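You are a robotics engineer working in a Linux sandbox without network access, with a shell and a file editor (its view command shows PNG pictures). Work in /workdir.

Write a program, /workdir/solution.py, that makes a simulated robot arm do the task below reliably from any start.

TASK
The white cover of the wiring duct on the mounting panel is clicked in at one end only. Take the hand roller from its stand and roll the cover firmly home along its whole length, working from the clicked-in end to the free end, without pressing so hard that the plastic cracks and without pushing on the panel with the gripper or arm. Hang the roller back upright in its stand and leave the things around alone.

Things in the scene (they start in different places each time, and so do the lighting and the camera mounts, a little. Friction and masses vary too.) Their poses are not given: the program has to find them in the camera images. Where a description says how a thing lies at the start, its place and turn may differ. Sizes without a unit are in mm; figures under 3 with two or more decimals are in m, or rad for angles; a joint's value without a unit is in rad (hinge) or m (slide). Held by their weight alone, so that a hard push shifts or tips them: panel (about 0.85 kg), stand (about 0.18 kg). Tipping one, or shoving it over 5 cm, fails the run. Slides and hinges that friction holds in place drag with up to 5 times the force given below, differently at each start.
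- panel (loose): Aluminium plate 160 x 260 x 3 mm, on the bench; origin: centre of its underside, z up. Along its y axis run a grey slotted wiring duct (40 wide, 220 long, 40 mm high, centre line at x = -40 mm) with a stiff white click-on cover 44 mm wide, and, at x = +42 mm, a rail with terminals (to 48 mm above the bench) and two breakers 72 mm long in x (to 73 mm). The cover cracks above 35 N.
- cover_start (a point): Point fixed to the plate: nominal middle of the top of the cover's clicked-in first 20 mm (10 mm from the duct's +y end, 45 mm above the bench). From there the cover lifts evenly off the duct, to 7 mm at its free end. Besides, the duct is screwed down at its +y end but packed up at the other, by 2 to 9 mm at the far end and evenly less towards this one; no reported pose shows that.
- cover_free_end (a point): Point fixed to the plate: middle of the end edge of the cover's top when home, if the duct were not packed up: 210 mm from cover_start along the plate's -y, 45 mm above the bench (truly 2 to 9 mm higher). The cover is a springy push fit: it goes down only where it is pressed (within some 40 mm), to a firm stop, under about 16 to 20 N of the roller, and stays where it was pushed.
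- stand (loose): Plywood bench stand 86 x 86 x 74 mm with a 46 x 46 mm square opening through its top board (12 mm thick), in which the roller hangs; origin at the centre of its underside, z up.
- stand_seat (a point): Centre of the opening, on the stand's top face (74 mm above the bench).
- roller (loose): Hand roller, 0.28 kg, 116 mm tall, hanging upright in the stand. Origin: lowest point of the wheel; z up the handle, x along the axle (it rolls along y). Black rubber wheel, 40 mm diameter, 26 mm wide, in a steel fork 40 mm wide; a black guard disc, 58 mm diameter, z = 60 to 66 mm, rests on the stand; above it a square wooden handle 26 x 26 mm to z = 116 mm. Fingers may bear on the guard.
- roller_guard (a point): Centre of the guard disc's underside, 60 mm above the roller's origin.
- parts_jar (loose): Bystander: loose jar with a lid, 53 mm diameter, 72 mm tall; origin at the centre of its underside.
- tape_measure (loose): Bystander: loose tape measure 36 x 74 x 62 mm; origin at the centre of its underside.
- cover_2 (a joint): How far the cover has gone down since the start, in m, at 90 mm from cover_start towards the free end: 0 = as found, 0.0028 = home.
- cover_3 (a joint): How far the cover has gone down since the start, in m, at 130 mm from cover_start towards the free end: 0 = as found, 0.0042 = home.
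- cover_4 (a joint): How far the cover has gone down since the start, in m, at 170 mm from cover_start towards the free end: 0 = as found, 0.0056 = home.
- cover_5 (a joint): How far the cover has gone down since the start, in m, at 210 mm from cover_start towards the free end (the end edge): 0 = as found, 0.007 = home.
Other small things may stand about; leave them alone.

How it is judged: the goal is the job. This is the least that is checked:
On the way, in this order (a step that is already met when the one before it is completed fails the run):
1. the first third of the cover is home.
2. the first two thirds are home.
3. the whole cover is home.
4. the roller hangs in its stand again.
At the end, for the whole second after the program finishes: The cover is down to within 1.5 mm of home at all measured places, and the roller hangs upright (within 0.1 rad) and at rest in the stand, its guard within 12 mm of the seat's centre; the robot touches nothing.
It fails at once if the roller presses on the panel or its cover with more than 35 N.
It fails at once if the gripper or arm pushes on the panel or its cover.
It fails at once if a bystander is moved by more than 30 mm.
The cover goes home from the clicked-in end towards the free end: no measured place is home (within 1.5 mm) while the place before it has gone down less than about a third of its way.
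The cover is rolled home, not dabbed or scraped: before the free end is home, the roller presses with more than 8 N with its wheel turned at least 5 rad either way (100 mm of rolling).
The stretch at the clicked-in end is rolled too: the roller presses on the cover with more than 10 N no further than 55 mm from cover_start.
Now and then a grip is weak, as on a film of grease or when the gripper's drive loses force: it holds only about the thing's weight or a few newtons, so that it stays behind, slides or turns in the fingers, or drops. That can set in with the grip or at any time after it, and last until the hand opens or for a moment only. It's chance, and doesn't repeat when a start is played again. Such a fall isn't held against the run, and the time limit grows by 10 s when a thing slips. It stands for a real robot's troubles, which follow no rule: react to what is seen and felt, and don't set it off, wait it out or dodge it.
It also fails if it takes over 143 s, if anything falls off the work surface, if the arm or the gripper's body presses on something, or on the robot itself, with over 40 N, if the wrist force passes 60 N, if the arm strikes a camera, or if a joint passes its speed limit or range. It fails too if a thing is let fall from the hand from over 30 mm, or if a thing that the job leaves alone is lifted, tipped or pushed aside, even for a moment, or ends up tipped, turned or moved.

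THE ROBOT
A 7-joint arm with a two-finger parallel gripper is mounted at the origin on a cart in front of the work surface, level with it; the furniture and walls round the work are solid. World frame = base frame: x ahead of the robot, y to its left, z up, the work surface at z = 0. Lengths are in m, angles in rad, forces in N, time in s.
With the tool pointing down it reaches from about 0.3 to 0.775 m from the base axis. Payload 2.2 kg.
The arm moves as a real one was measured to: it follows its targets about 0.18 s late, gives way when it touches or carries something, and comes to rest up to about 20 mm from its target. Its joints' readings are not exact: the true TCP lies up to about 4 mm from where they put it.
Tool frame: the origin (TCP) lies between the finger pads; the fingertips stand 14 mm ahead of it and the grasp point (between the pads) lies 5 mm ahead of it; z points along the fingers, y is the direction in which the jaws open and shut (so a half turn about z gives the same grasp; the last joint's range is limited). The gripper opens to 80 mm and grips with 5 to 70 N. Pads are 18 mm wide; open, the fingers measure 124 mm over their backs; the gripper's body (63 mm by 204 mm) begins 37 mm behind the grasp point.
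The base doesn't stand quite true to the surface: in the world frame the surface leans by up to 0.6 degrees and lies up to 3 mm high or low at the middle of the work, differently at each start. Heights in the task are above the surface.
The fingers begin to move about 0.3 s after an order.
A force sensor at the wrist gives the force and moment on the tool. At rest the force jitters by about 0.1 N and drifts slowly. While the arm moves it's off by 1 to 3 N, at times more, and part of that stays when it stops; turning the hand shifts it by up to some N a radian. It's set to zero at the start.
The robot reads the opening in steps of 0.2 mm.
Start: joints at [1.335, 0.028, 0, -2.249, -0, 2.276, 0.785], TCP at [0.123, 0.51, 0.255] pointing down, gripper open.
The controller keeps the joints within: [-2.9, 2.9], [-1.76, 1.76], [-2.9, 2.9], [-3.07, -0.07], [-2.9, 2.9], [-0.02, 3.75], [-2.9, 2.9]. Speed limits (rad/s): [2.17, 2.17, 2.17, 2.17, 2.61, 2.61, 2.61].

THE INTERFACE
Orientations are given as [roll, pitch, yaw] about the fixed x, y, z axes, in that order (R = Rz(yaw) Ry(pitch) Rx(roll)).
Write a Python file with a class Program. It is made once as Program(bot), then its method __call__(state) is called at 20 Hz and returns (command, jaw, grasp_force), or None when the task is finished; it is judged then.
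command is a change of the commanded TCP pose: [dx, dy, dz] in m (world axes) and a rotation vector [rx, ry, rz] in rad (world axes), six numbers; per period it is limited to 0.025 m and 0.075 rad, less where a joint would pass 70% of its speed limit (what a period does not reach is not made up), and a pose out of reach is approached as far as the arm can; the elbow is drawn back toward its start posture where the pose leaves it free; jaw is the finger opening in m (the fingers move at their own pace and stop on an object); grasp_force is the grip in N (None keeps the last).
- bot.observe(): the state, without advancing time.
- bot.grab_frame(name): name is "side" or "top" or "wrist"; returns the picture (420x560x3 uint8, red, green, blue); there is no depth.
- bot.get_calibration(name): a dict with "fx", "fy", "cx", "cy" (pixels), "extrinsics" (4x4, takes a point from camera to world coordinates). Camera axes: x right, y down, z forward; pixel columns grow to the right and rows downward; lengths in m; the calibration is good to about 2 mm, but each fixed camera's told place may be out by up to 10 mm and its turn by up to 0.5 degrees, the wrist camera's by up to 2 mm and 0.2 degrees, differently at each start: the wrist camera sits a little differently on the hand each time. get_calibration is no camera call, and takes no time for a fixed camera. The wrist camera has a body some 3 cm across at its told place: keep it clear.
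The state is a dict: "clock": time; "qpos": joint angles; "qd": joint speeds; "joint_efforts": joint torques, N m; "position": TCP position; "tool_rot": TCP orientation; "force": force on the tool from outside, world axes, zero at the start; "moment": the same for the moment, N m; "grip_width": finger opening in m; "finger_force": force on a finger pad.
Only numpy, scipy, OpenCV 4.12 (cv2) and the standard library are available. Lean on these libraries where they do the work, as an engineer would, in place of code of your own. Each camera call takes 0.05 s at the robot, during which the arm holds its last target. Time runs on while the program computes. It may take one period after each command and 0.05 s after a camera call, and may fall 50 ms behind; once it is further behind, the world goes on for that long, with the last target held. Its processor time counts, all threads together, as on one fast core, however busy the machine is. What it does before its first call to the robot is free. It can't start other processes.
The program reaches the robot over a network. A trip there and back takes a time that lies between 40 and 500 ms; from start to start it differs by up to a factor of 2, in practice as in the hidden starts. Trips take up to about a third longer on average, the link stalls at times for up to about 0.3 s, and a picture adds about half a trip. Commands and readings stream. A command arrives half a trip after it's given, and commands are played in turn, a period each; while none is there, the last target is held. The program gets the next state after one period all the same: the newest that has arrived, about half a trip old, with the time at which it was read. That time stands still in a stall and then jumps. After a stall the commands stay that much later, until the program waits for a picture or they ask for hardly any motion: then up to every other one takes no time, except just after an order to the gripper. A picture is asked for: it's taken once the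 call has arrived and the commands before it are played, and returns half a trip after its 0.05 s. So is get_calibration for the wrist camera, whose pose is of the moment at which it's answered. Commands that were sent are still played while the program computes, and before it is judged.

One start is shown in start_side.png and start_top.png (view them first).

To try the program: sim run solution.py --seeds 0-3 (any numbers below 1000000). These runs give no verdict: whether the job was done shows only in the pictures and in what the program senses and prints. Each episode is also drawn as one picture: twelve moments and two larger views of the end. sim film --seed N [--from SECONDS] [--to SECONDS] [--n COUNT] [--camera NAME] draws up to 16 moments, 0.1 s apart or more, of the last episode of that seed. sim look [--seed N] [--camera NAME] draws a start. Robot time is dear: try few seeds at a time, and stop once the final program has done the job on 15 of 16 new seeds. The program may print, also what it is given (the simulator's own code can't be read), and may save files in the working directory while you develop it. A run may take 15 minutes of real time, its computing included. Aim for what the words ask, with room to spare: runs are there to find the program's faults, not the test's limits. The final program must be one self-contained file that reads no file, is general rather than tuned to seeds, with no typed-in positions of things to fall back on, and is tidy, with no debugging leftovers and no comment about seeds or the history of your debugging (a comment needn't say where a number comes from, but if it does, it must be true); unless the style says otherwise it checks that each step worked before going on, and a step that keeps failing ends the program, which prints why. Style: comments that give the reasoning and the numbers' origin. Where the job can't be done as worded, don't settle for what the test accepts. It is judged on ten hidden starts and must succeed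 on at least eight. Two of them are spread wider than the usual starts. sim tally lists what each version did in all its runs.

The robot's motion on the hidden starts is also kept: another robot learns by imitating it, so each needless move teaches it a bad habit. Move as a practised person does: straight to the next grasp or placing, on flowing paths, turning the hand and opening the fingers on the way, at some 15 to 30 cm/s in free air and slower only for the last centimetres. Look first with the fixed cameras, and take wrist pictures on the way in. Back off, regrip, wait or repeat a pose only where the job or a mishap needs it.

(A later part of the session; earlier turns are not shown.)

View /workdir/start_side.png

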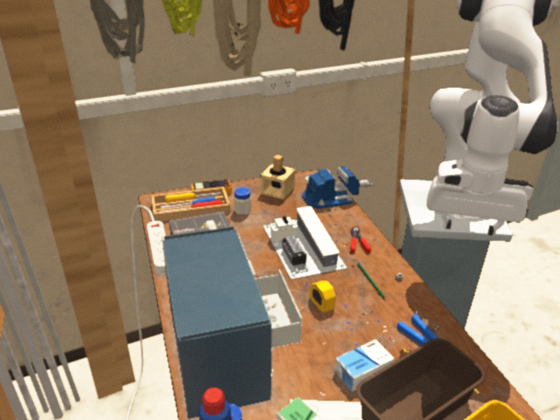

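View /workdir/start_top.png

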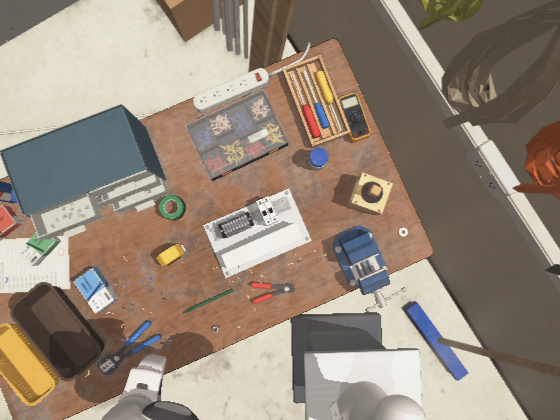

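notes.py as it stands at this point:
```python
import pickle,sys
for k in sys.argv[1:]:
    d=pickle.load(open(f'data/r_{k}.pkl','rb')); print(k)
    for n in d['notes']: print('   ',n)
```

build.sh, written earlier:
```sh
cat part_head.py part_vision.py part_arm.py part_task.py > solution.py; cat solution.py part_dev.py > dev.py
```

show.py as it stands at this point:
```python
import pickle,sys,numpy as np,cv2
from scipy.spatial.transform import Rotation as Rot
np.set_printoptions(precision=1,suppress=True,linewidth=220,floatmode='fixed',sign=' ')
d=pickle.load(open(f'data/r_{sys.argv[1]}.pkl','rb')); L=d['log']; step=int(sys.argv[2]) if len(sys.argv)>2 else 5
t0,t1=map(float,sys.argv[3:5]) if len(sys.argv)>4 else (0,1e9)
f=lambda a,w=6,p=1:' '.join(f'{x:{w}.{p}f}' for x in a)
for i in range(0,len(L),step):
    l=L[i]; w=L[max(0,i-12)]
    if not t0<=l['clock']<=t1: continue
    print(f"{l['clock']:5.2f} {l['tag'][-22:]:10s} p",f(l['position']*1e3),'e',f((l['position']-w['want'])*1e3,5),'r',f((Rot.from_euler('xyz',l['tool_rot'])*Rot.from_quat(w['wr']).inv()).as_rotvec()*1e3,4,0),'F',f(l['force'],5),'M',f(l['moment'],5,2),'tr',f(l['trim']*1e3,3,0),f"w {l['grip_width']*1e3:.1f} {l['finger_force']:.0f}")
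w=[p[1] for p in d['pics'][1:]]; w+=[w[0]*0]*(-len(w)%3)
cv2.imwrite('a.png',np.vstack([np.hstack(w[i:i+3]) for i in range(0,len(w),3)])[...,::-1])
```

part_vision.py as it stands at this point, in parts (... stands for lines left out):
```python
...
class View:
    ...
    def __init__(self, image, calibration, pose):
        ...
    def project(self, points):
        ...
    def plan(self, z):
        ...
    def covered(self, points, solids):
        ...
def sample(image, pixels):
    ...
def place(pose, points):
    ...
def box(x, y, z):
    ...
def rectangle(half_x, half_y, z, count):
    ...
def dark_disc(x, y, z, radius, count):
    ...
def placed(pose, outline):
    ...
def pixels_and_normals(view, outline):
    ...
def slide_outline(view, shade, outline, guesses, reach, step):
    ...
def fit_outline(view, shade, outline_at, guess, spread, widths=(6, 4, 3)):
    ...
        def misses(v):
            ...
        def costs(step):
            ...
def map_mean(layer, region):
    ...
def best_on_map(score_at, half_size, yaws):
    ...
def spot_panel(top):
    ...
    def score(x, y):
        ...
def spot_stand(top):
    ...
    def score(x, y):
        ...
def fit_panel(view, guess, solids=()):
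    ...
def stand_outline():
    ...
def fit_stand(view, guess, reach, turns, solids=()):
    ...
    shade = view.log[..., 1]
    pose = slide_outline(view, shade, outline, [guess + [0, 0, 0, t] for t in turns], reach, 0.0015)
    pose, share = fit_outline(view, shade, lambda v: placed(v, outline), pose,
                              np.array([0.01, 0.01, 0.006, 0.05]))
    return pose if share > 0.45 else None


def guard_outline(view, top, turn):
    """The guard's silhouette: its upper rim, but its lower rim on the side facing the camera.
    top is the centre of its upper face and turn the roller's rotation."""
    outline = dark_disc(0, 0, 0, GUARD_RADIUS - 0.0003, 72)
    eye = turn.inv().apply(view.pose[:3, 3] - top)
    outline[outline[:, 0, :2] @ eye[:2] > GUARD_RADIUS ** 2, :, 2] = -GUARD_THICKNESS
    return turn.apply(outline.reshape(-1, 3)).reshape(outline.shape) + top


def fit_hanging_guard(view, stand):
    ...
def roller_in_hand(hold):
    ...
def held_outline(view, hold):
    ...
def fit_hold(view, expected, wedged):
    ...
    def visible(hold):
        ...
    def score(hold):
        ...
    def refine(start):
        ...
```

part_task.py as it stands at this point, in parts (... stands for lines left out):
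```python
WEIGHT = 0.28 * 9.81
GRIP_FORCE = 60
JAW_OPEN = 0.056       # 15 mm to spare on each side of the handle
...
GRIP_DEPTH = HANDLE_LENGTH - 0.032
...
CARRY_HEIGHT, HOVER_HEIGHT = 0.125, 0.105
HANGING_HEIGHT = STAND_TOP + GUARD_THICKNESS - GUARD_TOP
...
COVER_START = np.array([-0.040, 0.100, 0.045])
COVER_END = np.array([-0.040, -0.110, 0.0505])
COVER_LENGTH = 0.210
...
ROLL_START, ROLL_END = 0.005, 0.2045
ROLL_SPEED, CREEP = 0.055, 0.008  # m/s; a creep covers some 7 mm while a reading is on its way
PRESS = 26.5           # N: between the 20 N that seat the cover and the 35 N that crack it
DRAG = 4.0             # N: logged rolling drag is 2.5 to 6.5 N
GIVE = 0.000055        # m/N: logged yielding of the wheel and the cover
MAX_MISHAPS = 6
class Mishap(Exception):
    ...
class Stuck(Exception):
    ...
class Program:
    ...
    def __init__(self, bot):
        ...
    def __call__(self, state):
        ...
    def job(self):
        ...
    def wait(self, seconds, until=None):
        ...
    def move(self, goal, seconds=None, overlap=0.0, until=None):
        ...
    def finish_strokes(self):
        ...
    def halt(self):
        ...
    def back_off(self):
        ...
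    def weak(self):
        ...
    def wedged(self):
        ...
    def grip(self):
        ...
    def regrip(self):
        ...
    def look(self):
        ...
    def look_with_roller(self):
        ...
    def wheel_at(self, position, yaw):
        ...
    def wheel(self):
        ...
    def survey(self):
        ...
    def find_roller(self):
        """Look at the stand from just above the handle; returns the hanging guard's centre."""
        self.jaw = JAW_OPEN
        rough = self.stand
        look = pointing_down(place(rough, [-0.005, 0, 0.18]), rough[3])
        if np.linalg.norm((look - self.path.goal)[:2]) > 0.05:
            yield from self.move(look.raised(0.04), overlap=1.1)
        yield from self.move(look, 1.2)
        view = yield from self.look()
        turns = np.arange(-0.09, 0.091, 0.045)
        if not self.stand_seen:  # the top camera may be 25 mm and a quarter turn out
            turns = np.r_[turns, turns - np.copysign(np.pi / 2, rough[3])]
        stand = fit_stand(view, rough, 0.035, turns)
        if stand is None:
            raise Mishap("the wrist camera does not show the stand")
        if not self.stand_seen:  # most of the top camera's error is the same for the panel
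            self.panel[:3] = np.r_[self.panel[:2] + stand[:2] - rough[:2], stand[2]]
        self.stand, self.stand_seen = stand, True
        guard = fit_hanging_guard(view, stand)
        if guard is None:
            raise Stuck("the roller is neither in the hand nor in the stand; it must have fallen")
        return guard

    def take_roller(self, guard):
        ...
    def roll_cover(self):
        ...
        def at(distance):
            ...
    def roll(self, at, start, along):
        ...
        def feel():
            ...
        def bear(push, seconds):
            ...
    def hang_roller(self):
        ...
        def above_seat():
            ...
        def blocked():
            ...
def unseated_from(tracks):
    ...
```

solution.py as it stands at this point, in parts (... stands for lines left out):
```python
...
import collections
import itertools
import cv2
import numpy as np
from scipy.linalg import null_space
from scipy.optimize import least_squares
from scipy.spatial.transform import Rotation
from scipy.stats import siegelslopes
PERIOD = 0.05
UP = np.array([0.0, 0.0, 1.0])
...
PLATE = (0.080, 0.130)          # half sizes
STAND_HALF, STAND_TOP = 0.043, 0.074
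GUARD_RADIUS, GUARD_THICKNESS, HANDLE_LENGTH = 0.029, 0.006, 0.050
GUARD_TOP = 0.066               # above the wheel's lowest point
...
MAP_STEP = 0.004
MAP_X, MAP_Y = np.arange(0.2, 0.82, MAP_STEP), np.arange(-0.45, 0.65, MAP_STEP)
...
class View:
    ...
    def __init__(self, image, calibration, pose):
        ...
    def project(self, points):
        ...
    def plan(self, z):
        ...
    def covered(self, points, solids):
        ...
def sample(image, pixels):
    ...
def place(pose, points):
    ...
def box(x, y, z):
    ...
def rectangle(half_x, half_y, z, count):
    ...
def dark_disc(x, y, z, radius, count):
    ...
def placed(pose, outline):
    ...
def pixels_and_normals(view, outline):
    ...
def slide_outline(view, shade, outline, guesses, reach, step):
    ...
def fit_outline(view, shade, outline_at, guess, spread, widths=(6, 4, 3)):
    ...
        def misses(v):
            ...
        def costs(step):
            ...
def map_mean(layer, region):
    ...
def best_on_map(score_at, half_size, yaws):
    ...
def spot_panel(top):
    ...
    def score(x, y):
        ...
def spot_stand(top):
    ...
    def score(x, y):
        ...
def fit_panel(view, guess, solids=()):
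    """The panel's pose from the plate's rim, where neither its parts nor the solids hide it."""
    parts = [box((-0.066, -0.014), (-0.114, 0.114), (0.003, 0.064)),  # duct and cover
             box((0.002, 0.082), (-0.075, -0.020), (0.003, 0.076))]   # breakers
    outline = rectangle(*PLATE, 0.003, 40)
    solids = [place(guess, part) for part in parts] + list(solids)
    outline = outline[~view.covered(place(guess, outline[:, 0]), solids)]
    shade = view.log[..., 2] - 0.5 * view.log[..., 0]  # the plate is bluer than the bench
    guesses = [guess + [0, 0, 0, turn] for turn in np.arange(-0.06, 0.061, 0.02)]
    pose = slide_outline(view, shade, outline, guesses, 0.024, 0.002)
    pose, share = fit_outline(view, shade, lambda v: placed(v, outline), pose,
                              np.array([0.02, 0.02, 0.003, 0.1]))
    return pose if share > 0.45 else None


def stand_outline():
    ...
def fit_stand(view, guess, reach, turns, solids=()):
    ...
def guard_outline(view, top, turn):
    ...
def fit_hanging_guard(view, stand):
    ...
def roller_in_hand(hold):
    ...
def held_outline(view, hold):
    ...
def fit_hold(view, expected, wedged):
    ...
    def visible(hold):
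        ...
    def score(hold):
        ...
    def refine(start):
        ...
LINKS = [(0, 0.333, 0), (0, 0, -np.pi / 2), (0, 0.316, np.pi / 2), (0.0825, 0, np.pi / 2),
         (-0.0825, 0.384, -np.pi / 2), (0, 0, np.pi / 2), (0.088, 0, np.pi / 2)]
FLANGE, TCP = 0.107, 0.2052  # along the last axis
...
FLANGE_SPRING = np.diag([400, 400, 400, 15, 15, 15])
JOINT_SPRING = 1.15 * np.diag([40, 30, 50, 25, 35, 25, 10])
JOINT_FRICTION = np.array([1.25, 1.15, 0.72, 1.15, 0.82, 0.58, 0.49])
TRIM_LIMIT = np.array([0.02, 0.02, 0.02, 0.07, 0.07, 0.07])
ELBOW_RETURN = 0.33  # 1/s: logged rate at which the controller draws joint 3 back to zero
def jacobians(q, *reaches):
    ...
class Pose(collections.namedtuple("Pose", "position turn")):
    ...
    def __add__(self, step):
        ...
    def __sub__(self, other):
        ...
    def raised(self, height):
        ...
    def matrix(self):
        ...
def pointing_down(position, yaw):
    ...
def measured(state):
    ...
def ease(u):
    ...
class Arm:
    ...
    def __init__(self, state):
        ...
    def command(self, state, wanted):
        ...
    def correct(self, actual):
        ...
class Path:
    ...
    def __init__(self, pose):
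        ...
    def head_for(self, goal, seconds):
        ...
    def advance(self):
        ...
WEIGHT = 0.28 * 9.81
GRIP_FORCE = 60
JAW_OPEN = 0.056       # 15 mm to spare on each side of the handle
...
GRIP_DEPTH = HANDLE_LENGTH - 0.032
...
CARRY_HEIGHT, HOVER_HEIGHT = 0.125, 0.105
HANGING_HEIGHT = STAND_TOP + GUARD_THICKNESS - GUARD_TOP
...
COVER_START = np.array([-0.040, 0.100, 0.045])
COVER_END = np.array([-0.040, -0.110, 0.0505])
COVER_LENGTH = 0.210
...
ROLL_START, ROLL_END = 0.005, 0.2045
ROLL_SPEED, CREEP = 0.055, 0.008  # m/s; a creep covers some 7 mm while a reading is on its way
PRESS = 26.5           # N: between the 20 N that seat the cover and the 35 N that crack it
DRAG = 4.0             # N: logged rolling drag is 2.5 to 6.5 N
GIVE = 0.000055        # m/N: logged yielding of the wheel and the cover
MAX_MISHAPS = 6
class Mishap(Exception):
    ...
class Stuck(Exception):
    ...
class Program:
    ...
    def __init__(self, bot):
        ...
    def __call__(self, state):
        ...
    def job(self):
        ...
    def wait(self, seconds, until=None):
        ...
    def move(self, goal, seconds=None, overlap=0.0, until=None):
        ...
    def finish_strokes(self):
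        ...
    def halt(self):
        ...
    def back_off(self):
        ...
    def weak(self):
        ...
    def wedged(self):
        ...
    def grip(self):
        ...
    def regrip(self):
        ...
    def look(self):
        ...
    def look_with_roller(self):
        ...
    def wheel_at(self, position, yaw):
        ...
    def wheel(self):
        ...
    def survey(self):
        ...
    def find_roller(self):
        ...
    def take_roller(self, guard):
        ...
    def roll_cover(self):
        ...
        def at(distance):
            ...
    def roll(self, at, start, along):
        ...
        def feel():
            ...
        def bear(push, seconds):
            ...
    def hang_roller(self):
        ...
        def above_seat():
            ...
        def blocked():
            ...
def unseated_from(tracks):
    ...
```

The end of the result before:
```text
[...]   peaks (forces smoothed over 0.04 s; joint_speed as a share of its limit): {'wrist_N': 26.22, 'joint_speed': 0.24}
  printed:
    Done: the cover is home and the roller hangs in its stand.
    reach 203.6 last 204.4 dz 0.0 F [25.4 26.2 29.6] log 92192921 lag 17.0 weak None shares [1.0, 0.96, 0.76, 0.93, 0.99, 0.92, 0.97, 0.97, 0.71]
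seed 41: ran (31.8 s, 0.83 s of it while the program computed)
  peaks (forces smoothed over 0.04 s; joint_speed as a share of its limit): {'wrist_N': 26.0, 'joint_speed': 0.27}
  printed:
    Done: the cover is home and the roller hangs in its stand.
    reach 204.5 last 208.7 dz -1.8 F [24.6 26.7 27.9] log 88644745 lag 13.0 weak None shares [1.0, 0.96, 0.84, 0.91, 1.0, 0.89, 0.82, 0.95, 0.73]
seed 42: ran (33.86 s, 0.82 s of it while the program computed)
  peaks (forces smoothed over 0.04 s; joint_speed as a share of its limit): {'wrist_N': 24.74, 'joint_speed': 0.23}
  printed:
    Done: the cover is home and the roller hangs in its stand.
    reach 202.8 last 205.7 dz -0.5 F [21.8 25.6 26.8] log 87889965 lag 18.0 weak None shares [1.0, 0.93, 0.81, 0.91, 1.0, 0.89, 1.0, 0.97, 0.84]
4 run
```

```bash
cd /workdir && sim run solution.py --seeds 43-46; python3 notes.py 91587843 88606022 84719059 82972542 97176608 92192921 88644745 87889965 | grep -E "^[0-9]|stand|hold"
```

```text
seed 43: ran (32.42 s, 0.73 s of it while the program computed)
  peaks (forces smoothed over 0.04 s; joint_speed as a share of its limit): {'wrist_N': 27.79, 'joint_speed': 0.24}
  printed:
    Done: the cover is home and the roller hangs in its stand.
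seed 44: ran (31.84 s, 0.71 s of it while the program computed)
  peaks (forces smoothed over 0.04 s; joint_speed as a share of its limit): {'wrist_N': 23.6, 'joint_speed': 0.24}
  printed:
    Done: the cover is home and the roller hangs in its stand.
seed 45: ran (53.21 s, 2.79 s of it while the program computed)
  peaks (forces smoothed over 0.04 s; joint_speed as a share of its limit): {'wrist_N': 24.98, 'joint_speed': 0.54}
  printed:
    At 6.2 s: the wrist camera does not show the stand.
    At 24.1 s: the wheel is not running on the cover.
    At 26.9 s: the wrist camera does not show the panel.
    At 29.1 s: the wrist camera does not show the panel.
    At 31.4 s: the wrist camera does not show the panel.
    At 40.4 s: the roller had shifted in the fingers.
    At 50.9 s: the wrist camera does not show the panel.
    Giving up: too many mishaps, the last: the wrist camera does not show the panel
seed 46: ran (32.77 s, 0.74 s of it while the program computed)
  peaks (forces smoothed over 0.04 s; joint_speed as a share of its limit): {'wrist_N': 25.37, 'joint_speed': 0.29}
  printed:
    Done: the cover is home and the roller hangs in its stand.
seed 43 drawn, picture: /workdir/pics/film_65_43.png
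seed 44 drawn, picture: /workdir/pics/film_65_44.png
seed 45 drawn, picture: /workdir/pics/film_65_45.png
seed 46 drawn, picture: /workdir/pics/film_65_46.png
4 run
91587843
    stand [ 0.5743  0.0429 -0.0007  0.1683] 0.97
    hold [-0.0015  0.0016  0.0194  0.0027 -0.0002] 0.78
    hold [-0.0014  0.0015  0.0191  0.0043  0.0004] 0.85
    stand [0.576  0.0418 0.0006 0.1671] 0.87
    stand [ 0.5727  0.0417 -0.0016  0.1682] 0.82
88606022
    stand [ 0.6052 -0.0266  0.0014  0.1234] 1.0
    hold [-0.0024  0.002   0.0196  0.0083 -0.0087] 0.94
    hold [-0.0023  0.0019  0.0194  0.0077 -0.0083] 0.93
    stand [ 0.6058 -0.0278  0.0025  0.1203] 1.0
    stand [ 0.6033 -0.0285  0.0002  0.1195] 0.98
84719059
    stand [ 0.5692  0.0613 -0.0001 -0.1966] 0.9
    hold [-0.0012  0.0008  0.0197  0.02   -0.0163] 0.96
    hold [-0.0011  0.0009  0.0195  0.0197 -0.0173] 0.93
    stand [ 0.5688  0.0601 -0.0001 -0.1972] 0.9
    stand [ 0.5675  0.0602 -0.0017 -0.1951] 0.94
82972542
    stand [ 0.6229 -0.0575  0.0043 -0.3093] 0.85
    hold [-0.0007  0.0015  0.0175  0.0263 -0.0178] 0.89
    hold [-0.0008  0.0016  0.0178  0.0287 -0.0151] 0.89
    stand [ 0.6238 -0.0584  0.0061 -0.3049] 0.87
    stand [ 0.621  -0.0589  0.0027 -0.3042] 0.91
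97176608
    stand [0.626  0.0183 0.0009 0.3379] 0.98
    hold [ 0.0003  0.0021  0.0184  0.0193 -0.001 ] 0.94
    hold [ 0.0002  0.002   0.0184  0.0188 -0.0049] 0.93
    stand [0.6269 0.0183 0.0023 0.3391] 1.0
    stand [ 0.6245  0.0179 -0.0002  0.3386] 0.97
92192921
    stand [ 0.5995 -0.0561  0.0012 -0.1128] 0.96
    hold [-0.0021  0.      0.0199  0.0049 -0.0163] 0.93
    hold [-0.0023 -0.      0.0202  0.0079 -0.0136] 0.92
    stand [ 0.5999 -0.0565  0.0022 -0.1134] 0.97
    stand [ 0.5975 -0.0566  0.0007 -0.1147] 0.97
88644745
    stand [ 0.5538 -0.0799  0.0067 -0.4109] 0.96
    hold [-0.0007  0.0012  0.0173  0.0256 -0.0199] 0.91
    hold [-0.0007  0.0013  0.0174  0.026  -0.0167] 0.89
    stand [ 0.5529 -0.0808  0.0068 -0.4113] 0.82
    stand [ 0.5518 -0.0806  0.0058 -0.4098] 0.95
87889965
    stand [ 0.5996 -0.0312  0.0018 -0.521 ] 0.93
    hold [-0.0014  0.0002  0.0176  0.0249 -0.0012] 0.91
    hold [-0.0014  0.0003  0.018   0.0234 -0.001 ] 0.89
    stand [ 0.5989 -0.0321  0.0022 -0.5198] 1.0
    stand [ 0.5976 -0.0319  0.0007 -0.5185] 0.97
```

View /workdir/pics/film_65_45.png

```bash
cd /workdir && sim look --seed 45 --camera top; ls; ls data | grep -v "^r_" | head -20
```

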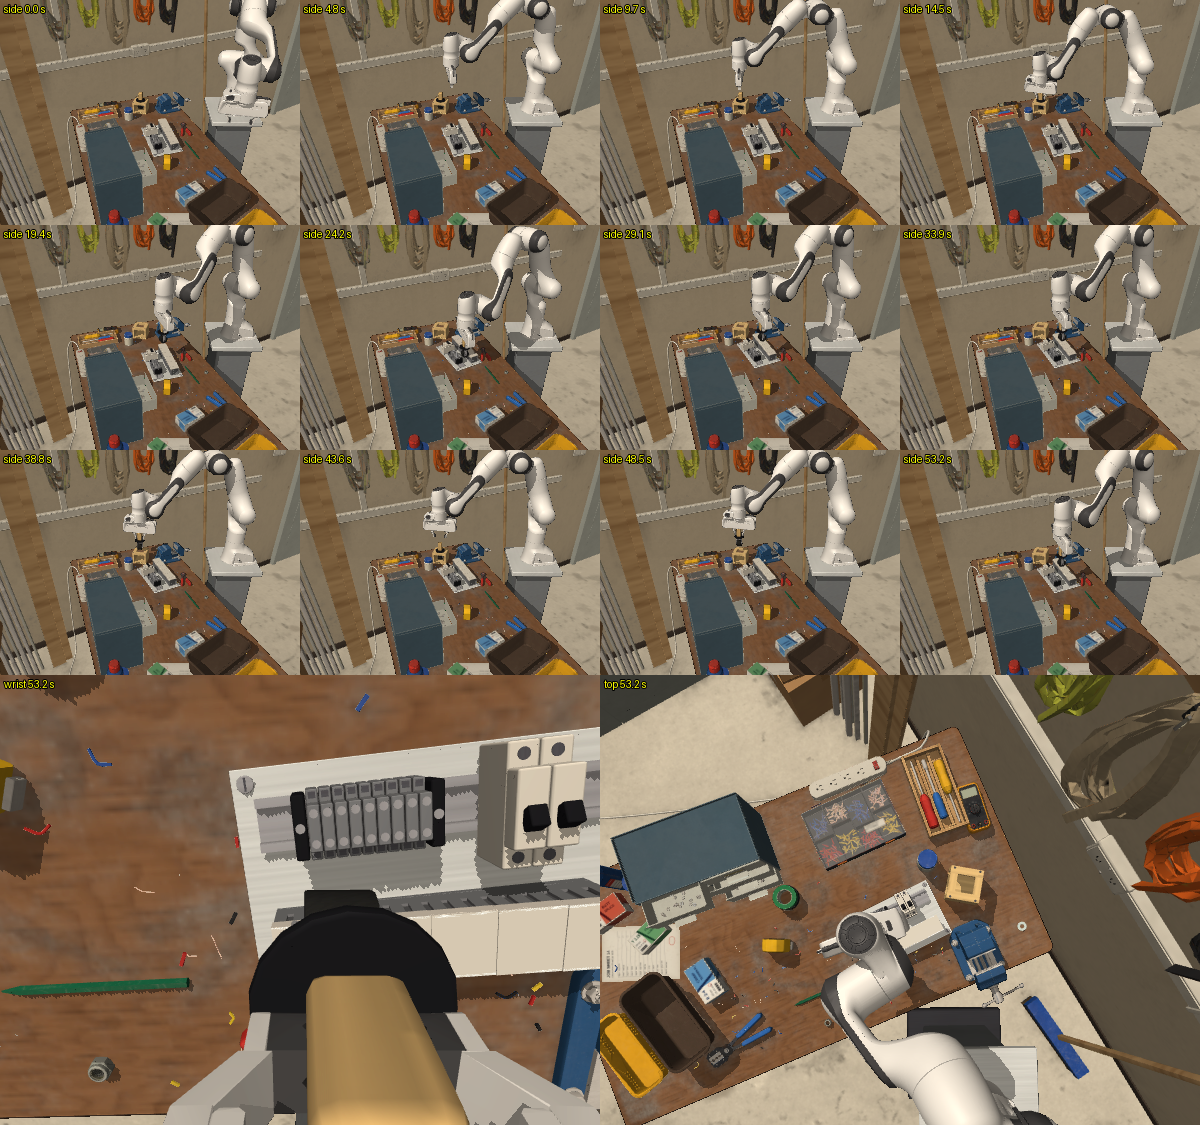

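```text
picture: /workdir/pics/look_90.png
a.png
b.png
brk.py
build.sh
coarse.py
data
dev.py
dev2.py
drag.py
endr.py
fit1.py
fit2.py
fit3.py
fit4.py
fitall.py
gchk.py
holdall.py
holdchk.py
kin.py
lag.py
mc.py
mk.sh
notes.py
ortho.py
out.txt
part_arm.py
part_dev.py
part_head.py
part_task.py
part_vision.py
pics
prev.py
probe0.py
probe1.py
rec.py
show.py
solution.py
start_side.png
start_top.png
t1.py
t2.py
t3.py
t4.py
tv.py
tv2.py
tv3.py
tv4.py
tv5.py
tv6.py
tv7.py
two.py
v1.py
v2.py
v3.py
v4.py
v5.py
p0_92330735.pkl
p0_93959593.pkl
p1_510_308.pkl
p1_522_248.pkl
slip_a.pkl
slip_b.pkl
slip_c.pkl
wedge_a.pkl
wedge_b.pkl
```

```bash
cd /workdir && cat dev.py > t5.py && cat >> t5.py <<'E'
def _stop(s,guard):
    raise Stuck('probe')
    yield
Program.take_roller=_stop
E
sim run t5.py --seeds 45 | grep -v drawn; k=$(ls -t data/r_*.pkl | head -1 | sed 's/.*r_//;s/.pkl//'); echo $k; python3 notes.py $k
cat > schk.py <<'E'
import pickle,sys,numpy as np,cv2
from solution import *
import solution as S
np.set_printoptions(precision=4,suppress=True)
d=pickle.load(open(f'data/r_{sys.argv[1]}.pkl','rb'))
c,st=d['cal']['wrist']; mount=np.linalg.inv(measured(st).matrix())@c['extrinsics']
ct=d['cal']['top'][0]; top=View(d['pics'][0][1],ct,ct['extrinsics']); r=spot_stand(top); print('rough',r)
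out=[]
def draw(v,im,poses):
    big=cv2.resize(im,None,fx=2,fy=2,interpolation=cv2.INTER_CUBIC)
    for s,col in poses:
        if s is None: continue
        for p in v.project(placed(s,stand_outline())[:,0]): cv2.circle(big,tuple(int(x) for x in (p+.5)*2),1,col,-1)
    return big
turns=np.arange(-.09,.091,.045); turns=np.r_[turns,turns-np.copysign(np.pi/2,r[3])]
n,im,st=d['pics'][1]; v=View(im,c,measured(st).matrix()@mount); s=fit_stand(v,r,.035,turns); print(s)
cv2.imwrite('a.png',np.hstack([draw(top,d['pics'][0][1],[(r,(255,0,0))])[200:700,500:1100].repeat(1,0)[:500],draw(v,im,[(r,(255,0,0)),(s,(0,255,0))])[100:600]])[...,::-1])
E
python3 schk.py $k
```

View /workdir/a.png

```text
seed 45: ran (10.62 s, 0.83 s of it while the program computed)
  peaks (forces smoothed over 0.04 s; joint_speed as a share of its limit): {'wrist_N': 0.57, 'joint_speed': 0.22}
  printed:
    At 6.2 s: the wrist camera does not show the stand.
    Giving up: probe
    log 86737114 lag 14.0 weak None shares [1.0, 0.31, 0.6, 0.66]
1 run
86737114
86737114
    panel [0.4689 0.318  0.0148 0.3048] 1.0
    stand None 0.31
    stand [0.5849 0.0235 0.0023 1.3266] 0.6
    hanging_guard [0.585  0.024  0.0823] 0.66
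rough [ 0.592   0.022   0.     -0.0524]
None
```

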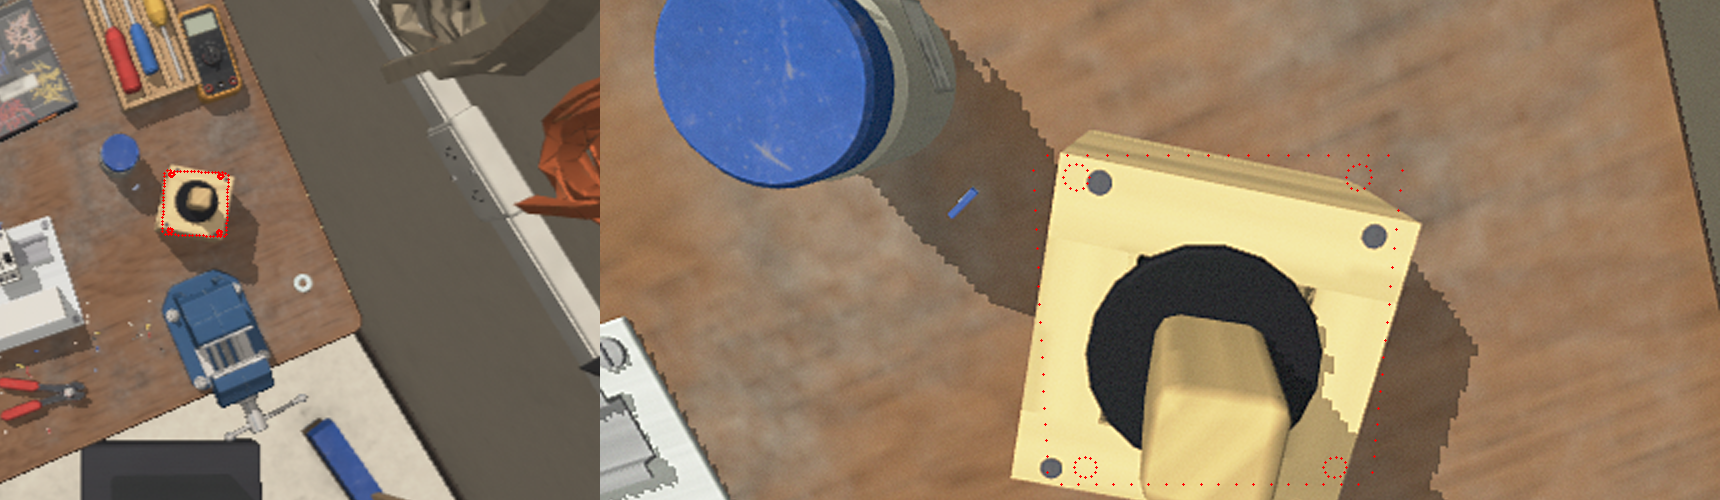

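```bash
cd /workdir && python3 - <<'E'
def rep(f,a,b):
    s=open(f).read(); assert s.count(a)==1,(f,a); open(f,'w').write(s.replace(a,b))
V,T='part_vision.py','part_task.py'
rep(V,"""    (the guard, or the opening) and than the bench. Its yaw is known to a quarter turn only.\"\"\"""",
"""    (the guard, or the opening) and than the bench. Its yaw is only a rough one.\"\"\"""")
rep(V,'''def guard_outline(view, top, turn):''','''def seek_stand(view, rough):
    """The stand's pose from the first wrist picture. The top camera may be 25 mm out and tells
    little of the yaw, so the round guard is found first and every yaw is tried about it."""
    guard = dark_disc(0, 0, STAND_TOP + GUARD_THICKNESS, GUARD_RADIUS, 48)
    centre = slide_outline(view, view.log[..., 1], guard, [np.r_[rough[:3], 0]], 0.036, 0.0015)
    return fit_stand(view, centre, 0.0075, np.radians(np.arange(-90, 90, 2)))


def guard_outline(view, top, turn):''')
rep(T,"""        turns = np.arange(-0.09, 0.091, 0.045)
        if not self.stand_seen:  # the top camera may be 25 mm and a quarter turn out
            turns = np.r_[turns, turns - np.copysign(np.pi / 2, rough[3])]
        stand = fit_stand(view, rough, 0.035, turns)
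""","""        if self.stand_seen:
            stand = fit_stand(view, rough, 0.035, np.arange(-0.09, 0.091, 0.045))
        else:
            stand = seek_stand(view, rough)
""")
E
sh build.sh; cat > seekall.py <<'E'
import pickle,glob,os,numpy as np,time,solution as N
np.set_printoptions(precision=3,suppress=True,linewidth=200)
fs=sorted(glob.glob('data/r_*.pkl'),key=os.path.getmtime)
sh=[]; fo=N.fit_outline
def f(*a,**k):
    r=fo(*a,**k); sh.append(round(float(r[1]),2)); return r
N.fit_outline=f
rng=np.random.default_rng(0)
for fn in fs:
    d=pickle.load(open(fn,'rb'))
    if 'cal' not in d or len(d['pics'])<2 or d['pics'][1][0]!='wrist': continue
    c,st=d['cal']['wrist']; mount=np.linalg.inv(N.measured(st).matrix())@c['extrinsics']
    ct=d['cal']['top'][0]; top=N.View(d['pics'][0][1],ct,ct['extrinsics']); r=N.spot_stand(top)
    n,im,st=d['pics'][1]; v=N.View(im,c,N.measured(st).matrix()@mount); sh.clear()
    t=time.process_time(); s=N.seek_stand(v,r); t=time.process_time()-t
    # slide score of the two quarters at the fitted pose
    o=N.stand_outline(); sl=np.dstack(np.gradient(N.cv2.GaussianBlur(v.log[...,1],(0,0),1.5))[::-1])
    def sc(p):
        px,nn=N.pixels_and_normals(v,N.placed(p,o)); return np.tanh((N.sample(sl,px[None])[0]*nn).sum(1)/.05).mean()
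    alt=N.slide_outline(v,v.log[...,1],o,[s+[0,0,0,np.pi/2+x] for x in np.radians(np.arange(-20,21,2))],.0075,.0015)
    dev=[abs(N.seek_stand(v,r+np.r_[rng.uniform(-.012,.012,2),rng.uniform(-.004,.004),0])-s).max() for _ in range(3)]
    print(fn[7:-4],s,'rough err',s-r,sh[0],'score %.2f alt %.2f'%(sc(s),sc(alt)),'dev %.4f'%max(dev),'%.2fs'%t)
E
python3 seekall.py
```

```text
93960810 [0.599 0.084 0.003 0.577] rough err [-0.005 -0.006  0.003  0.001] 1.0 score 0.98 alt 0.52 dev 0.0002 0.10s
82934350 [0.58  0.018 0.001 0.528] rough err [ 0.    -0.004  0.001 -0.048] 0.88 score 0.79 alt 0.33 dev 0.0002 0.09s
91717980 [ 0.597 -0.021  0.002  0.561] rough err [ 0.013 -0.007  0.002 -0.015] 0.93 score 0.93 alt 0.49 dev 0.0003 0.09s
89048489 [ 0.599 -0.046 -0.003 -0.519] rough err [ 0.003 -0.008 -0.003 -0.048] 0.9 score 0.85 alt 0.46 dev 0.0002 0.09s
83014201 [ 0.579 -0.074  0.004  0.302] rough err [-0.001  0.004  0.004 -0.065] 0.97 score 0.96 alt 0.52 dev 0.0006 0.09s
92455592 [ 0.573 -0.015  0.001 -0.269] rough err [ 0.001  0.003  0.001 -0.007] 0.98 score 0.94 alt 0.45 dev 0.0002 0.09s
97987192 [ 0.601 -0.058 -0.    -0.019] rough err [ 0.001 -0.008 -0.     0.034] 0.88 score 0.83 alt 0.40 dev 0.0003 0.10s
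91409341 [ 0.596  0.006  0.001 -0.298] rough err [-0.008 -0.012  0.001 -0.037] 0.96 score 0.95 alt 0.51 dev 0.0000 0.10s
94926626 [ 0.642 -0.024  0.001 -0.133] rough err [-0.006 -0.01   0.001 -0.081] 0.89 score 0.79 alt 0.33 dev 0.0001 0.09s
92417428 [ 0.614 -0.049  0.005  0.031] rough err [ 0.002 -0.011  0.005 -0.022] 0.86 score 0.80 alt 0.40 dev 0.0004 0.09s
90731188 [ 0.577 -0.014 -0.002  0.179] rough err [ 0.013 -0.004 -0.002 -0.083] 0.95 score 0.96 alt 0.50 dev 0.0001 0.09s
92572839 [ 0.606 -0.048  0.005 -0.717] rough err [ 0.006  0.006  0.005 -0.036] 0.99 score 0.97 alt 0.52 dev 0.0001 0.09s
93078985 [ 0.649  0.041 -0.002 -0.066] rough err [ 0.001 -0.009 -0.002 -0.014] 0.91 score 0.86 alt 0.47 dev 0.0002 0.09s
84631330 [0.564 0.074 0.002 0.365] rough err [ 0.016 -0.008  0.002 -0.002] 1.0 score 0.98 alt 0.59 dev 0.0001 0.10s
88465336 [ 0.632 -0.02   0.004 -0.125] rough err [-0.    -0.014  0.004 -0.072] 0.67 score 0.49 alt 0.21 dev 0.0002 0.10s
89070488 [0.605 0.062 0.    0.271] rough err [-0.007 -0.016  0.    -0.095] 0.85 score 0.78 alt 0.35 dev 0.0003 0.10s
87723402 [ 0.629 -0.037  0.004  0.105] rough err [0.005 0.005 0.004 0.157] 0.97 score 0.95 alt 0.51 dev 0.0000 0.09s
92329260 [ 0.546 -0.1    0.001  0.227] rough err [ 0.01  -0.018  0.001 -0.035] 0.84 score 0.81 alt 0.36 dev 0.0004 0.09s
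95669233 [ 0.599 -0.005  0.002  0.377] rough err [ 0.003 -0.015  0.002 -0.095] 0.87 score 0.73 alt 0.33 dev 0.0001 0.10s
95612551 [ 0.572  0.043 -0.001 -0.024] rough err [-0.008 -0.007 -0.001  0.029] 0.94 score 0.95 alt 0.49 dev 0.0001 0.10s
92416886 [ 0.645  0.035 -0.001  0.17 ] rough err [ 0.001  0.005 -0.001  0.013] 0.75 score 0.72 alt 0.27 dev 0.0002 0.09s
89605085 [0.627 0.019 0.004 0.427] rough err [-0.005 -0.011  0.004 -0.044] 0.94 score 0.88 alt 0.45 dev 0.0003 0.09s
93139081 [ 0.638  0.003 -0.001 -0.549] rough err [ 0.002 -0.003 -0.001 -0.077] 0.94 score 0.90 alt 0.43 dev 0.0002 0.09s
85869988 [ 0.611 -0.015  0.007 -0.138] rough err [ 0.003 -0.001  0.007  0.02 ] 0.97 score 0.96 alt 0.51 dev 0.0002 0.10s
99761829 [ 0.589  0.022  0.001 -0.125] rough err [ 0.009 -0.     0.001 -0.073] 0.99 score 0.92 alt 0.47 dev 0.0001 0.10s
84237550 [ 0.564 -0.057 -0.001 -0.277] rough err [ 0.012 -0.019 -0.001 -0.015] 1.0 score 0.97 alt 0.52 dev 0.0001 0.09s
91340331 [ 0.596 -0.057 -0.    -0.4  ] rough err [ 0.012 -0.011 -0.    -0.034] 0.91 score 0.88 alt 0.48 dev 0.0001 0.09s
92447125 [ 0.648  0.019  0.003 -0.063] rough err [ 0.004 -0.015  0.003 -0.01 ] 0.95 score 0.94 alt 0.49 dev 0.0001 0.10s
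87321644 [ 0.584  0.025  0.001 -0.369] rough err [-0.004 -0.001  0.001 -0.107] 0.87 score 0.83 alt 0.39 dev 0.0001 0.09s
90855251 [ 0.583  0.05   0.004 -0.44 ] rough err [ 0.003 -0.008  0.004 -0.074] 0.97 score 0.90 alt 0.51 dev 0.0005 0.09s
88114826 [ 0.597 -0.055  0.    -0.273] rough err [ 0.009 -0.001  0.    -0.116] 0.98 score 0.94 alt 0.47 dev 0.0002 0.09s
89988096 [ 0.649  0.057 -0.001  0.124] rough err [ 0.005 -0.005 -0.001 -0.033] 1.0 score 0.99 alt 0.54 dev 0.0006 0.09s
91440478 [ 0.463 -0.131  0.     0.425] rough err [-0.005 -0.005  0.    -0.046] 0.82 score 0.72 alt 0.27 dev 0.0003 0.08s
81096338 [ 0.598  0.01   0.003 -0.168] rough err [ 0.002 -0.02   0.003 -0.011] 0.82 score 0.68 alt 0.26 dev 0.0001 0.09s
84719059 [ 0.569  0.061 -0.    -0.197] rough err [-0.007 -0.009 -0.    -0.145] 0.9 score 0.93 alt 0.47 dev 0.0002 0.09s
91587843 [ 0.574  0.043 -0.001  0.168] rough err [ 0.002 -0.007 -0.001  0.011] 0.97 score 0.94 alt 0.45 dev 0.0001 0.10s
88606022 [ 0.605 -0.027  0.001  0.123] rough err [ 0.009 -0.001  0.001 -0.034] 1.0 score 0.96 alt 0.49 dev 0.0004 0.09s
94062138 [ 0.657 -0.043 -0.002  0.018] rough err [ 0.005  0.003 -0.002 -0.034] 0.82 score 0.77 alt 0.34 dev 0.0001 0.10s
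82972542 [ 0.623 -0.058  0.004 -0.31 ] rough err [-0.009 -0.012  0.004 -0.048] 0.84 score 0.85 alt 0.41 dev 0.0001 0.10s
88644745 [ 0.554 -0.08   0.007 -0.411] rough err [ 0.01  -0.006  0.007 -0.044] 0.96 score 0.95 alt 0.51 dev 0.0002 0.10s
97176608 [0.626 0.018 0.001 0.338] rough err [ 0.002 -0.004  0.001 -0.029] 0.97 score 0.94 alt 0.49 dev 0.0001 0.09s
87889965 [ 0.6   -0.031  0.002 -0.521] rough err [-0.     0.003  0.002 -0.05 ] 0.93 score 0.89 alt 0.46 dev 0.0002 0.10s
92192921 [ 0.6   -0.056  0.001 -0.113] rough err [ 0.016  0.006  0.001 -0.06 ] 0.96 score 0.93 alt 0.49 dev 0.0001 0.09s
86737114 [ 0.586  0.025  0.002 -0.244] rough err [-0.006  0.003  0.002 -0.192] 0.99 score 0.97 alt 0.49 dev 0.0003 0.09s
```

```bash
cd /workdir && cat > panall.py <<'E'
import pickle,glob,os,numpy as np,time,solution as N
np.set_printoptions(precision=3,suppress=True,linewidth=200)
A=[];B=[];Q=[]
bom=N.best_on_map
def b(*a):
    r=bom(*a); Q.append(r[0]); return r
N.best_on_map=b
for fn in sorted(glob.glob('data/r_*.pkl'),key=os.path.getmtime):
    d=pickle.load(open(fn,'rb'))
    if 'cal' not in d: continue
    ct=d['cal']['top'][0]; top=N.View(d['pics'][0][1],ct,ct['extrinsics']); r=N.spot_panel(top); p=N.fit_panel(top,r); A.append(p-r); rs=N.spot_stand(top)
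    P=[n for n in d.get('notes',[]) if n.startswith('panel [')]; S=[n for n in d.get('notes',[]) if n.startswith('stand [')]
    g=lambda n:np.array([float(x) for x in n.split('[')[1].split(']')[0].split()])
    if len(P)>1: e=g(P[1])-p; e[:2]-=(g(S[0])-rs)[:2]; B.append(e)
for X in (A,B): X=np.array(X); print(len(X),'min',X.min(0),'max',X.max(0),'sd',X.std(0),'mean',X.mean(0))
print('quality panel',min(Q[0::2]),'stand',min(Q[1::2]))
E
python3 panall.py
```

```text
44 min [-0.003 -0.002  0.001 -0.054] max [0.002 0.002 0.02  0.05 ] sd [0.001 0.001 0.005 0.033] mean [-0.     0.     0.01  -0.006]
42 min [-0.001 -0.008 -0.02  -0.039] max [ 0.008  0.002 -0.    -0.02 ] sd [0.002 0.002 0.005 0.004] mean [ 0.004 -0.003 -0.01  -0.03 ]
quality panel 0.603146 stand 0.29010007
```

```bash
cd /workdir && sed -i 's/np.arange(-0.06, 0.061, 0.02)/np.arange(-0.1, 0.101, 0.02)/' part_vision.py && sh build.sh && python3 panall.py && md5sum solution.py && sim run solution.py --seeds 45 | grep -v drawn && sim run solution.py --seeds 47-50
```

```text
44 min [-0.003 -0.002  0.001 -0.054] max [0.002 0.002 0.02  0.05 ] sd [0.001 0.001 0.005 0.033] mean [-0.     0.     0.01  -0.006]
42 min [-0.001 -0.008 -0.02  -0.039] max [ 0.008  0.002 -0.    -0.02 ] sd [0.002 0.002 0.005 0.004] mean [ 0.004 -0.003 -0.01  -0.03 ]
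quality panel 0.603146 stand 0.29010007
99205c4a0611599386b6e8848afd1f6f  solution.py
seed 45: ran (34.78 s, 0.7 s of it while the program computed)
  peaks (forces smoothed over 0.04 s; joint_speed as a share of its limit): {'wrist_N': 25.59, 'joint_speed': 0.22}
  printed:
    At 10.1 s: weak grip, gripping again.
    Done: the cover is home and the roller hangs in its stand.
1 run
seed 47: ran (32.24 s, 0.61 s of it while the program computed)
  peaks (forces smoothed over 0.04 s; joint_speed as a share of its limit): {'wrist_N': 27.27, 'joint_speed': 0.28}
  printed:
    Done: the cover is home and the roller hangs in its stand.
seed 48: ran (32.62 s, 0.64 s of it while the program computed)
  peaks (forces smoothed over 0.04 s; joint_speed as a share of its limit): {'wrist_N': 24.84, 'joint_speed': 0.4}
  printed:
    Done: the cover is home and the roller hangs in its stand.
seed 49: ran (31.16 s, 0.6 s of it while the program computed)
  peaks (forces smoothed over 0.04 s; joint_speed as a share of its limit): {'wrist_N': 24.88, 'joint_speed': 0.25}
  printed:
    Done: the cover is home and the roller hangs in its stand.
seed 50: ran (31.04 s, 0.65 s of it while the program computed)
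  peaks (forces smoothed over 0.04 s; joint_speed as a share of its limit): {'wrist_N': 25.07, 'joint_speed': 0.23}
  printed:
    Done: the cover is home and the roller hangs in its stand.
seed 47 drawn, picture: /workdir/pics/film_71_47.png
seed 48 drawn, picture: /workdir/pics/film_71_48.png
seed 49 drawn, picture: /workdir/pics/film_71_49.png
seed 50 drawn, picture: /workdir/pics/film_71_50.png
4 run
```

```bash
cd /workdir && sim run solution.py --seeds 51-54
```

```text
seed 51: ran (33.4 s, 0.63 s of it while the program computed)
  peaks (forces smoothed over 0.04 s; joint_speed as a share of its limit): {'wrist_N': 25.32, 'joint_speed': 0.24}
  printed:
    Done: the cover is home and the roller hangs in its stand.
seed 52: ran (33.25 s, 0.64 s of it while the program computed)
  peaks (forces smoothed over 0.04 s; joint_speed as a share of its limit): {'wrist_N': 24.15, 'joint_speed': 0.23}
  printed:
    Done: the cover is home and the roller hangs in its stand.
seed 53: ran (38.58 s, 0.64 s of it while the program computed)
  peaks (forces smoothed over 0.04 s; joint_speed as a share of its limit): {'wrist_N': 26.38, 'joint_speed': 0.26}
  printed:
    At 23.1 s: weak grip, gripping again.
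    Done: the cover is home and the roller hangs in its stand.
seed 54: ran (32.14 s, 0.63 s of it while the program computed)
  peaks (forces smoothed over 0.04 s; joint_speed as a share of its limit): {'wrist_N': 24.56, 'joint_speed': 0.27}
  printed:
    Done: the cover is home and the roller hangs in its stand.
seed 51 drawn, picture: /workdir/pics/film_75_51.png
seed 52 drawn, picture: /workdir/pics/film_75_52.png
seed 53 drawn, picture: /workdir/pics/film_75_53.png
seed 54 drawn, picture: /workdir/pics/film_75_54.png
4 run
```

```bash
cd /workdir && sim run solution.py --seeds 55-58; sim film --seed 53 --from 19 --to 30 --n 12 --camera wrist
```

```text
seed 55: ran (35.47 s, 0.68 s of it while the program computed)
  peaks (forces smoothed over 0.04 s; joint_speed as a share of its limit): {'wrist_N': 24.97, 'joint_speed': 0.26}
  printed:
    At 10.5 s: weak grip, gripping again.
    Done: the cover is home and the roller hangs in its stand.
seed 56: ran (31.77 s, 0.62 s of it while the program computed)
  peaks (forces smoothed over 0.04 s; joint_speed as a share of its limit): {'wrist_N': 25.79, 'joint_speed': 0.22}
  printed:
    Done: the cover is home and the roller hangs in its stand.
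seed 57: ran (33.53 s, 0.63 s of it while the program computed)
  peaks (forces smoothed over 0.04 s; joint_speed as a share of its limit): {'wrist_N': 24.12, 'joint_speed': 0.22}
  printed:
    Done: the cover is home and the roller hangs in its stand.
seed 58: ran (31.31 s, 0.68 s of it while the program computed)
  peaks (forces smoothed over 0.04 s; joint_speed as a share of its limit): {'wrist_N': 26.62, 'joint_speed': 0.5}
  printed:
    Done: the cover is home and the roller hangs in its stand.
seed 55 drawn, picture: /workdir/pics/film_79_55.png
seed 56 drawn, picture: /workdir/pics/film_79_56.png
seed 57 drawn, picture: /workdir/pics/film_79_57.png
seed 58 drawn, picture: /workdir/pics/film_79_58.png
4 run
picture: /workdir/pics/part_4_53.png
```

View /workdir/pics/part_4_53.png

```bash
cd /workdir && sim run solution.py --seeds 59-62
```

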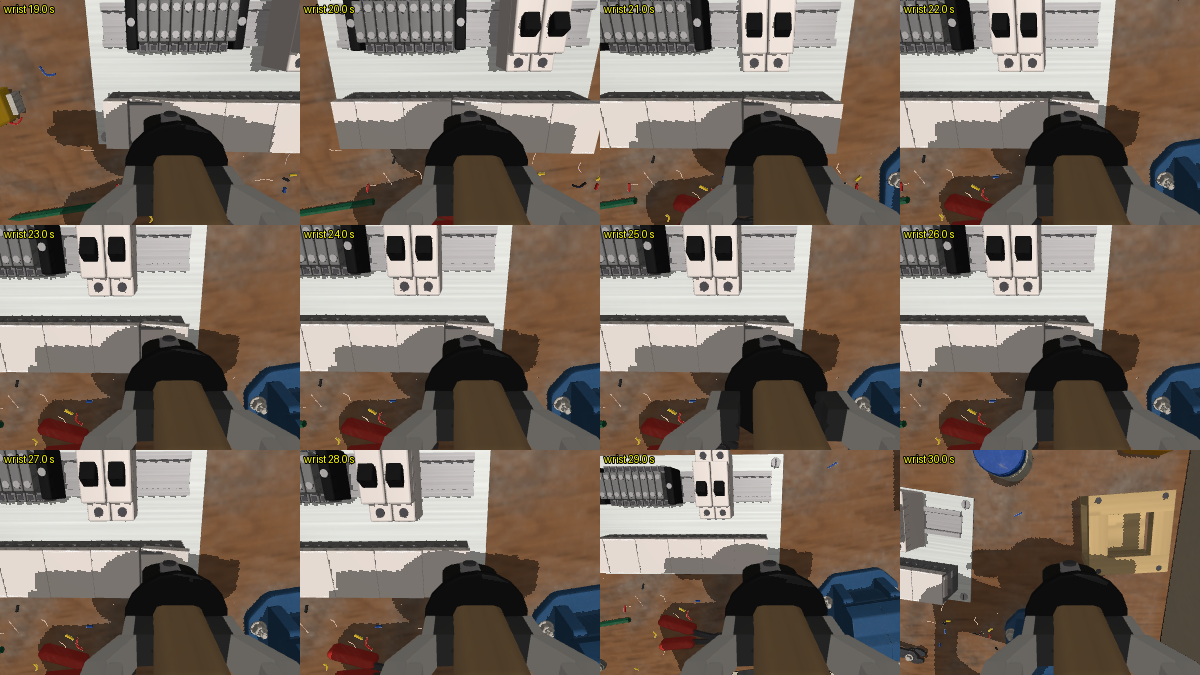

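```text
seed 59: ran (31.24 s, 0.65 s of it while the program computed)
  peaks (forces smoothed over 0.04 s; joint_speed as a share of its limit): {'wrist_N': 25.67, 'joint_speed': 0.3}
  printed:
    Done: the cover is home and the roller hangs in its stand.
seed 60: ran (30.98 s, 0.69 s of it while the program computed)
  peaks (forces smoothed over 0.04 s; joint_speed as a share of its limit): {'wrist_N': 26.38, 'joint_speed': 0.21}
  printed:
    Done: the cover is home and the roller hangs in its stand.
seed 61: ran (31.42 s, 0.59 s of it while the program computed)
  peaks (forces smoothed over 0.04 s; joint_speed as a share of its limit): {'wrist_N': 24.68, 'joint_speed': 0.26}
  printed:
    Done: the cover is home and the roller hangs in its stand.
seed 62: ran (33.69 s, 0.61 s of it while the program computed)
  peaks (forces smoothed over 0.04 s; joint_speed as a share of its limit): {'wrist_N': 26.17, 'joint_speed': 0.33}
  printed:
    Done: the cover is home and the roller hangs in its stand.
seed 59 drawn, picture: /workdir/pics/film_83_59.png
seed 60 drawn, picture: /workdir/pics/film_83_60.png
seed 61 drawn, picture: /workdir/pics/film_83_61.png
seed 62 drawn, picture: /workdir/pics/film_83_62.png
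4 run
```

```bash
cd /workdir && python3 - <<'E'
import cv2,glob,numpy as np
t=[]
for s in range(47,63):
    f=sorted(glob.glob(f'pics/film_*_{s}.png'),key=lambda n:int(n.split('_')[1]))[-1]; im=cv2.imread(f)
    a=im[70:200,70:220]; b=im[520:650,970:1120]; w=cv2.resize(im[675:,:600],(173,130))
    r=cv2.resize(np.hstack([a,b,w]),None,fx=1.1,fy=1.1); cv2.putText(r,str(s),(3,14),0,.5,(0,255,255)); t.append(r)
t+= [np.zeros_like(t[0])]*2
cv2.imwrite('a.png',np.vstack([np.hstack(t[i:i+3]) for i in range(0,18,3)]))
E
sim tally; md5sum solution.py; grep -n -i -E "seed|debug|pickle|open\(" solution.py; awk 'length>100' solution.py
```

View /workdir/a.png

```text
versions 1-12: 34 runs
version 13, t3.py: 1 runs, on seeds 3; peak wrist force 24 N, highest fall 0 mm, largest shift of a thing to be left alone 0 mm
version 14, t1.py: 1 runs, on seeds 14; peak wrist force 26 N, highest fall 0 mm, largest shift of a thing to be left alone 0 mm
version 15, t2.py: 1 runs, on seeds 2; peak wrist force 24 N, highest fall 0 mm, largest shift of a thing to be left alone 0 mm
version 16, t3.py: 1 runs, on seeds 3; peak wrist force 24 N, highest fall 0 mm, largest shift of a thing to be left alone 0 mm
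version 17, t3.py: 1 runs, on seeds 21; peak wrist force 25 N, highest fall 0 mm, largest shift of a thing to be left alone 0 mm
version 18, t4.py: 1 runs, on seeds 22; peak wrist force 25 N, highest fall 0 mm, largest shift of a thing to be left alone 0 mm
version 19, dev.py: 4 runs, on seeds 23-26; peak wrist force 26 N, highest fall 0 mm, largest shift of a thing to be left alone 0 mm
version 20, dev.py: 8 runs, on seeds 27-34; peak wrist force 26 N, highest fall 0 mm, largest shift of a thing to be left alone 0 mm
version 21, dev.py: 9 runs, on seeds 34-42; peak wrist force 26 N, highest fall 0 mm, largest shift of a thing to be left alone 0 mm
version 22, solution.py: 4 runs, on seeds 43-46; peak wrist force 28 N, highest fall 0 mm, largest shift of a thing to be left alone 0 mm
version 23, t5.py: 1 runs, on seeds 45; peak wrist force 1 N, highest fall 0 mm, largest shift of a thing to be left alone 0 mm
version 24, solution.py as it stands: 17 runs, on seeds 45,47-62; peak wrist force 27 N, highest fall 0 mm, largest shift of a thing to be left alone 0 mm
99205c4a0611599386b6e8848afd1f6f  solution.py
```

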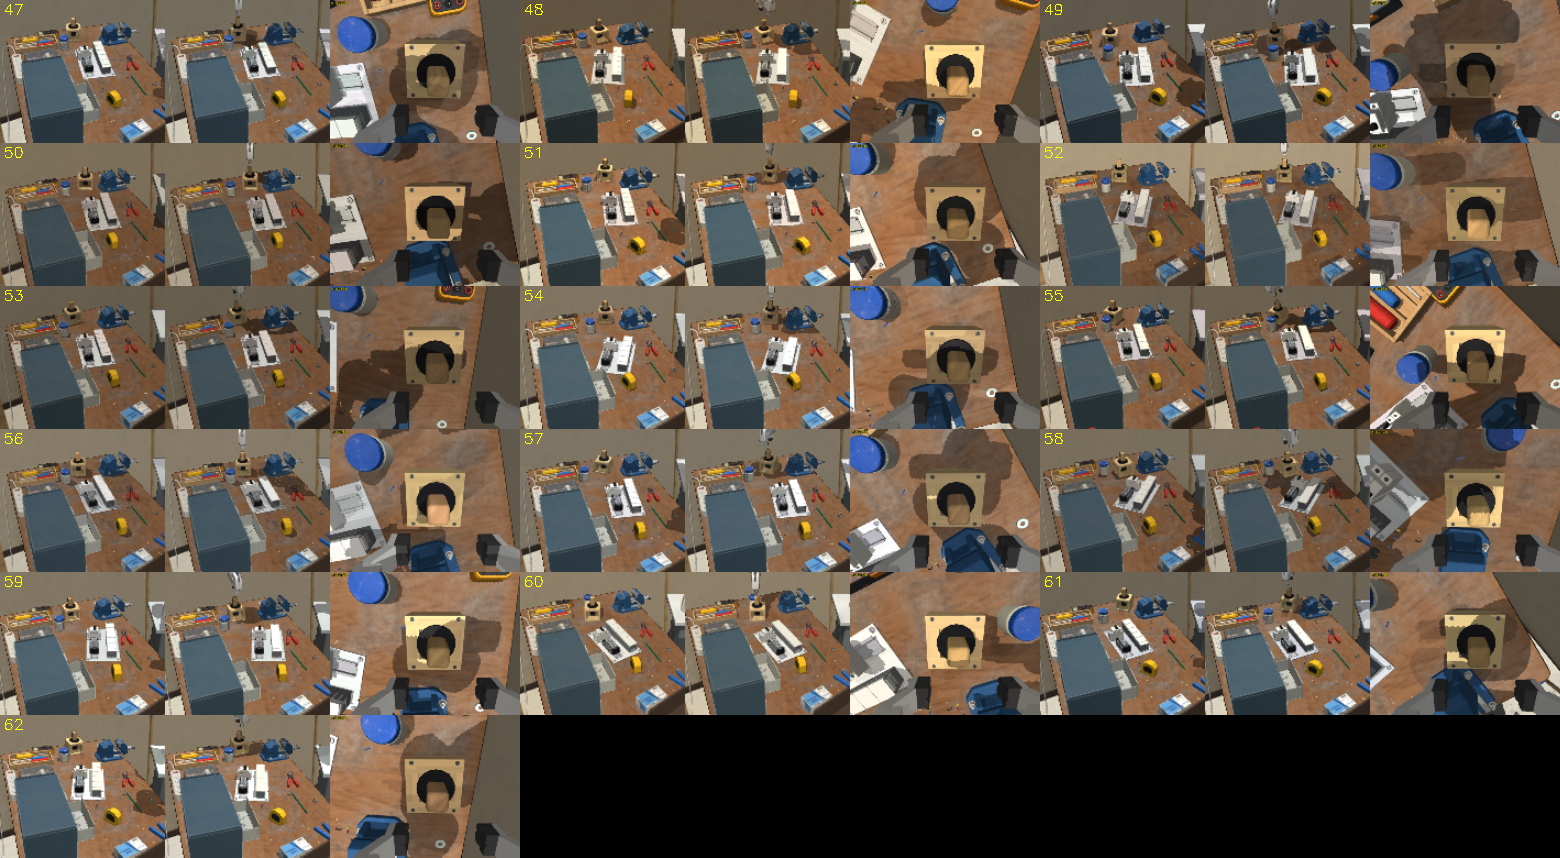

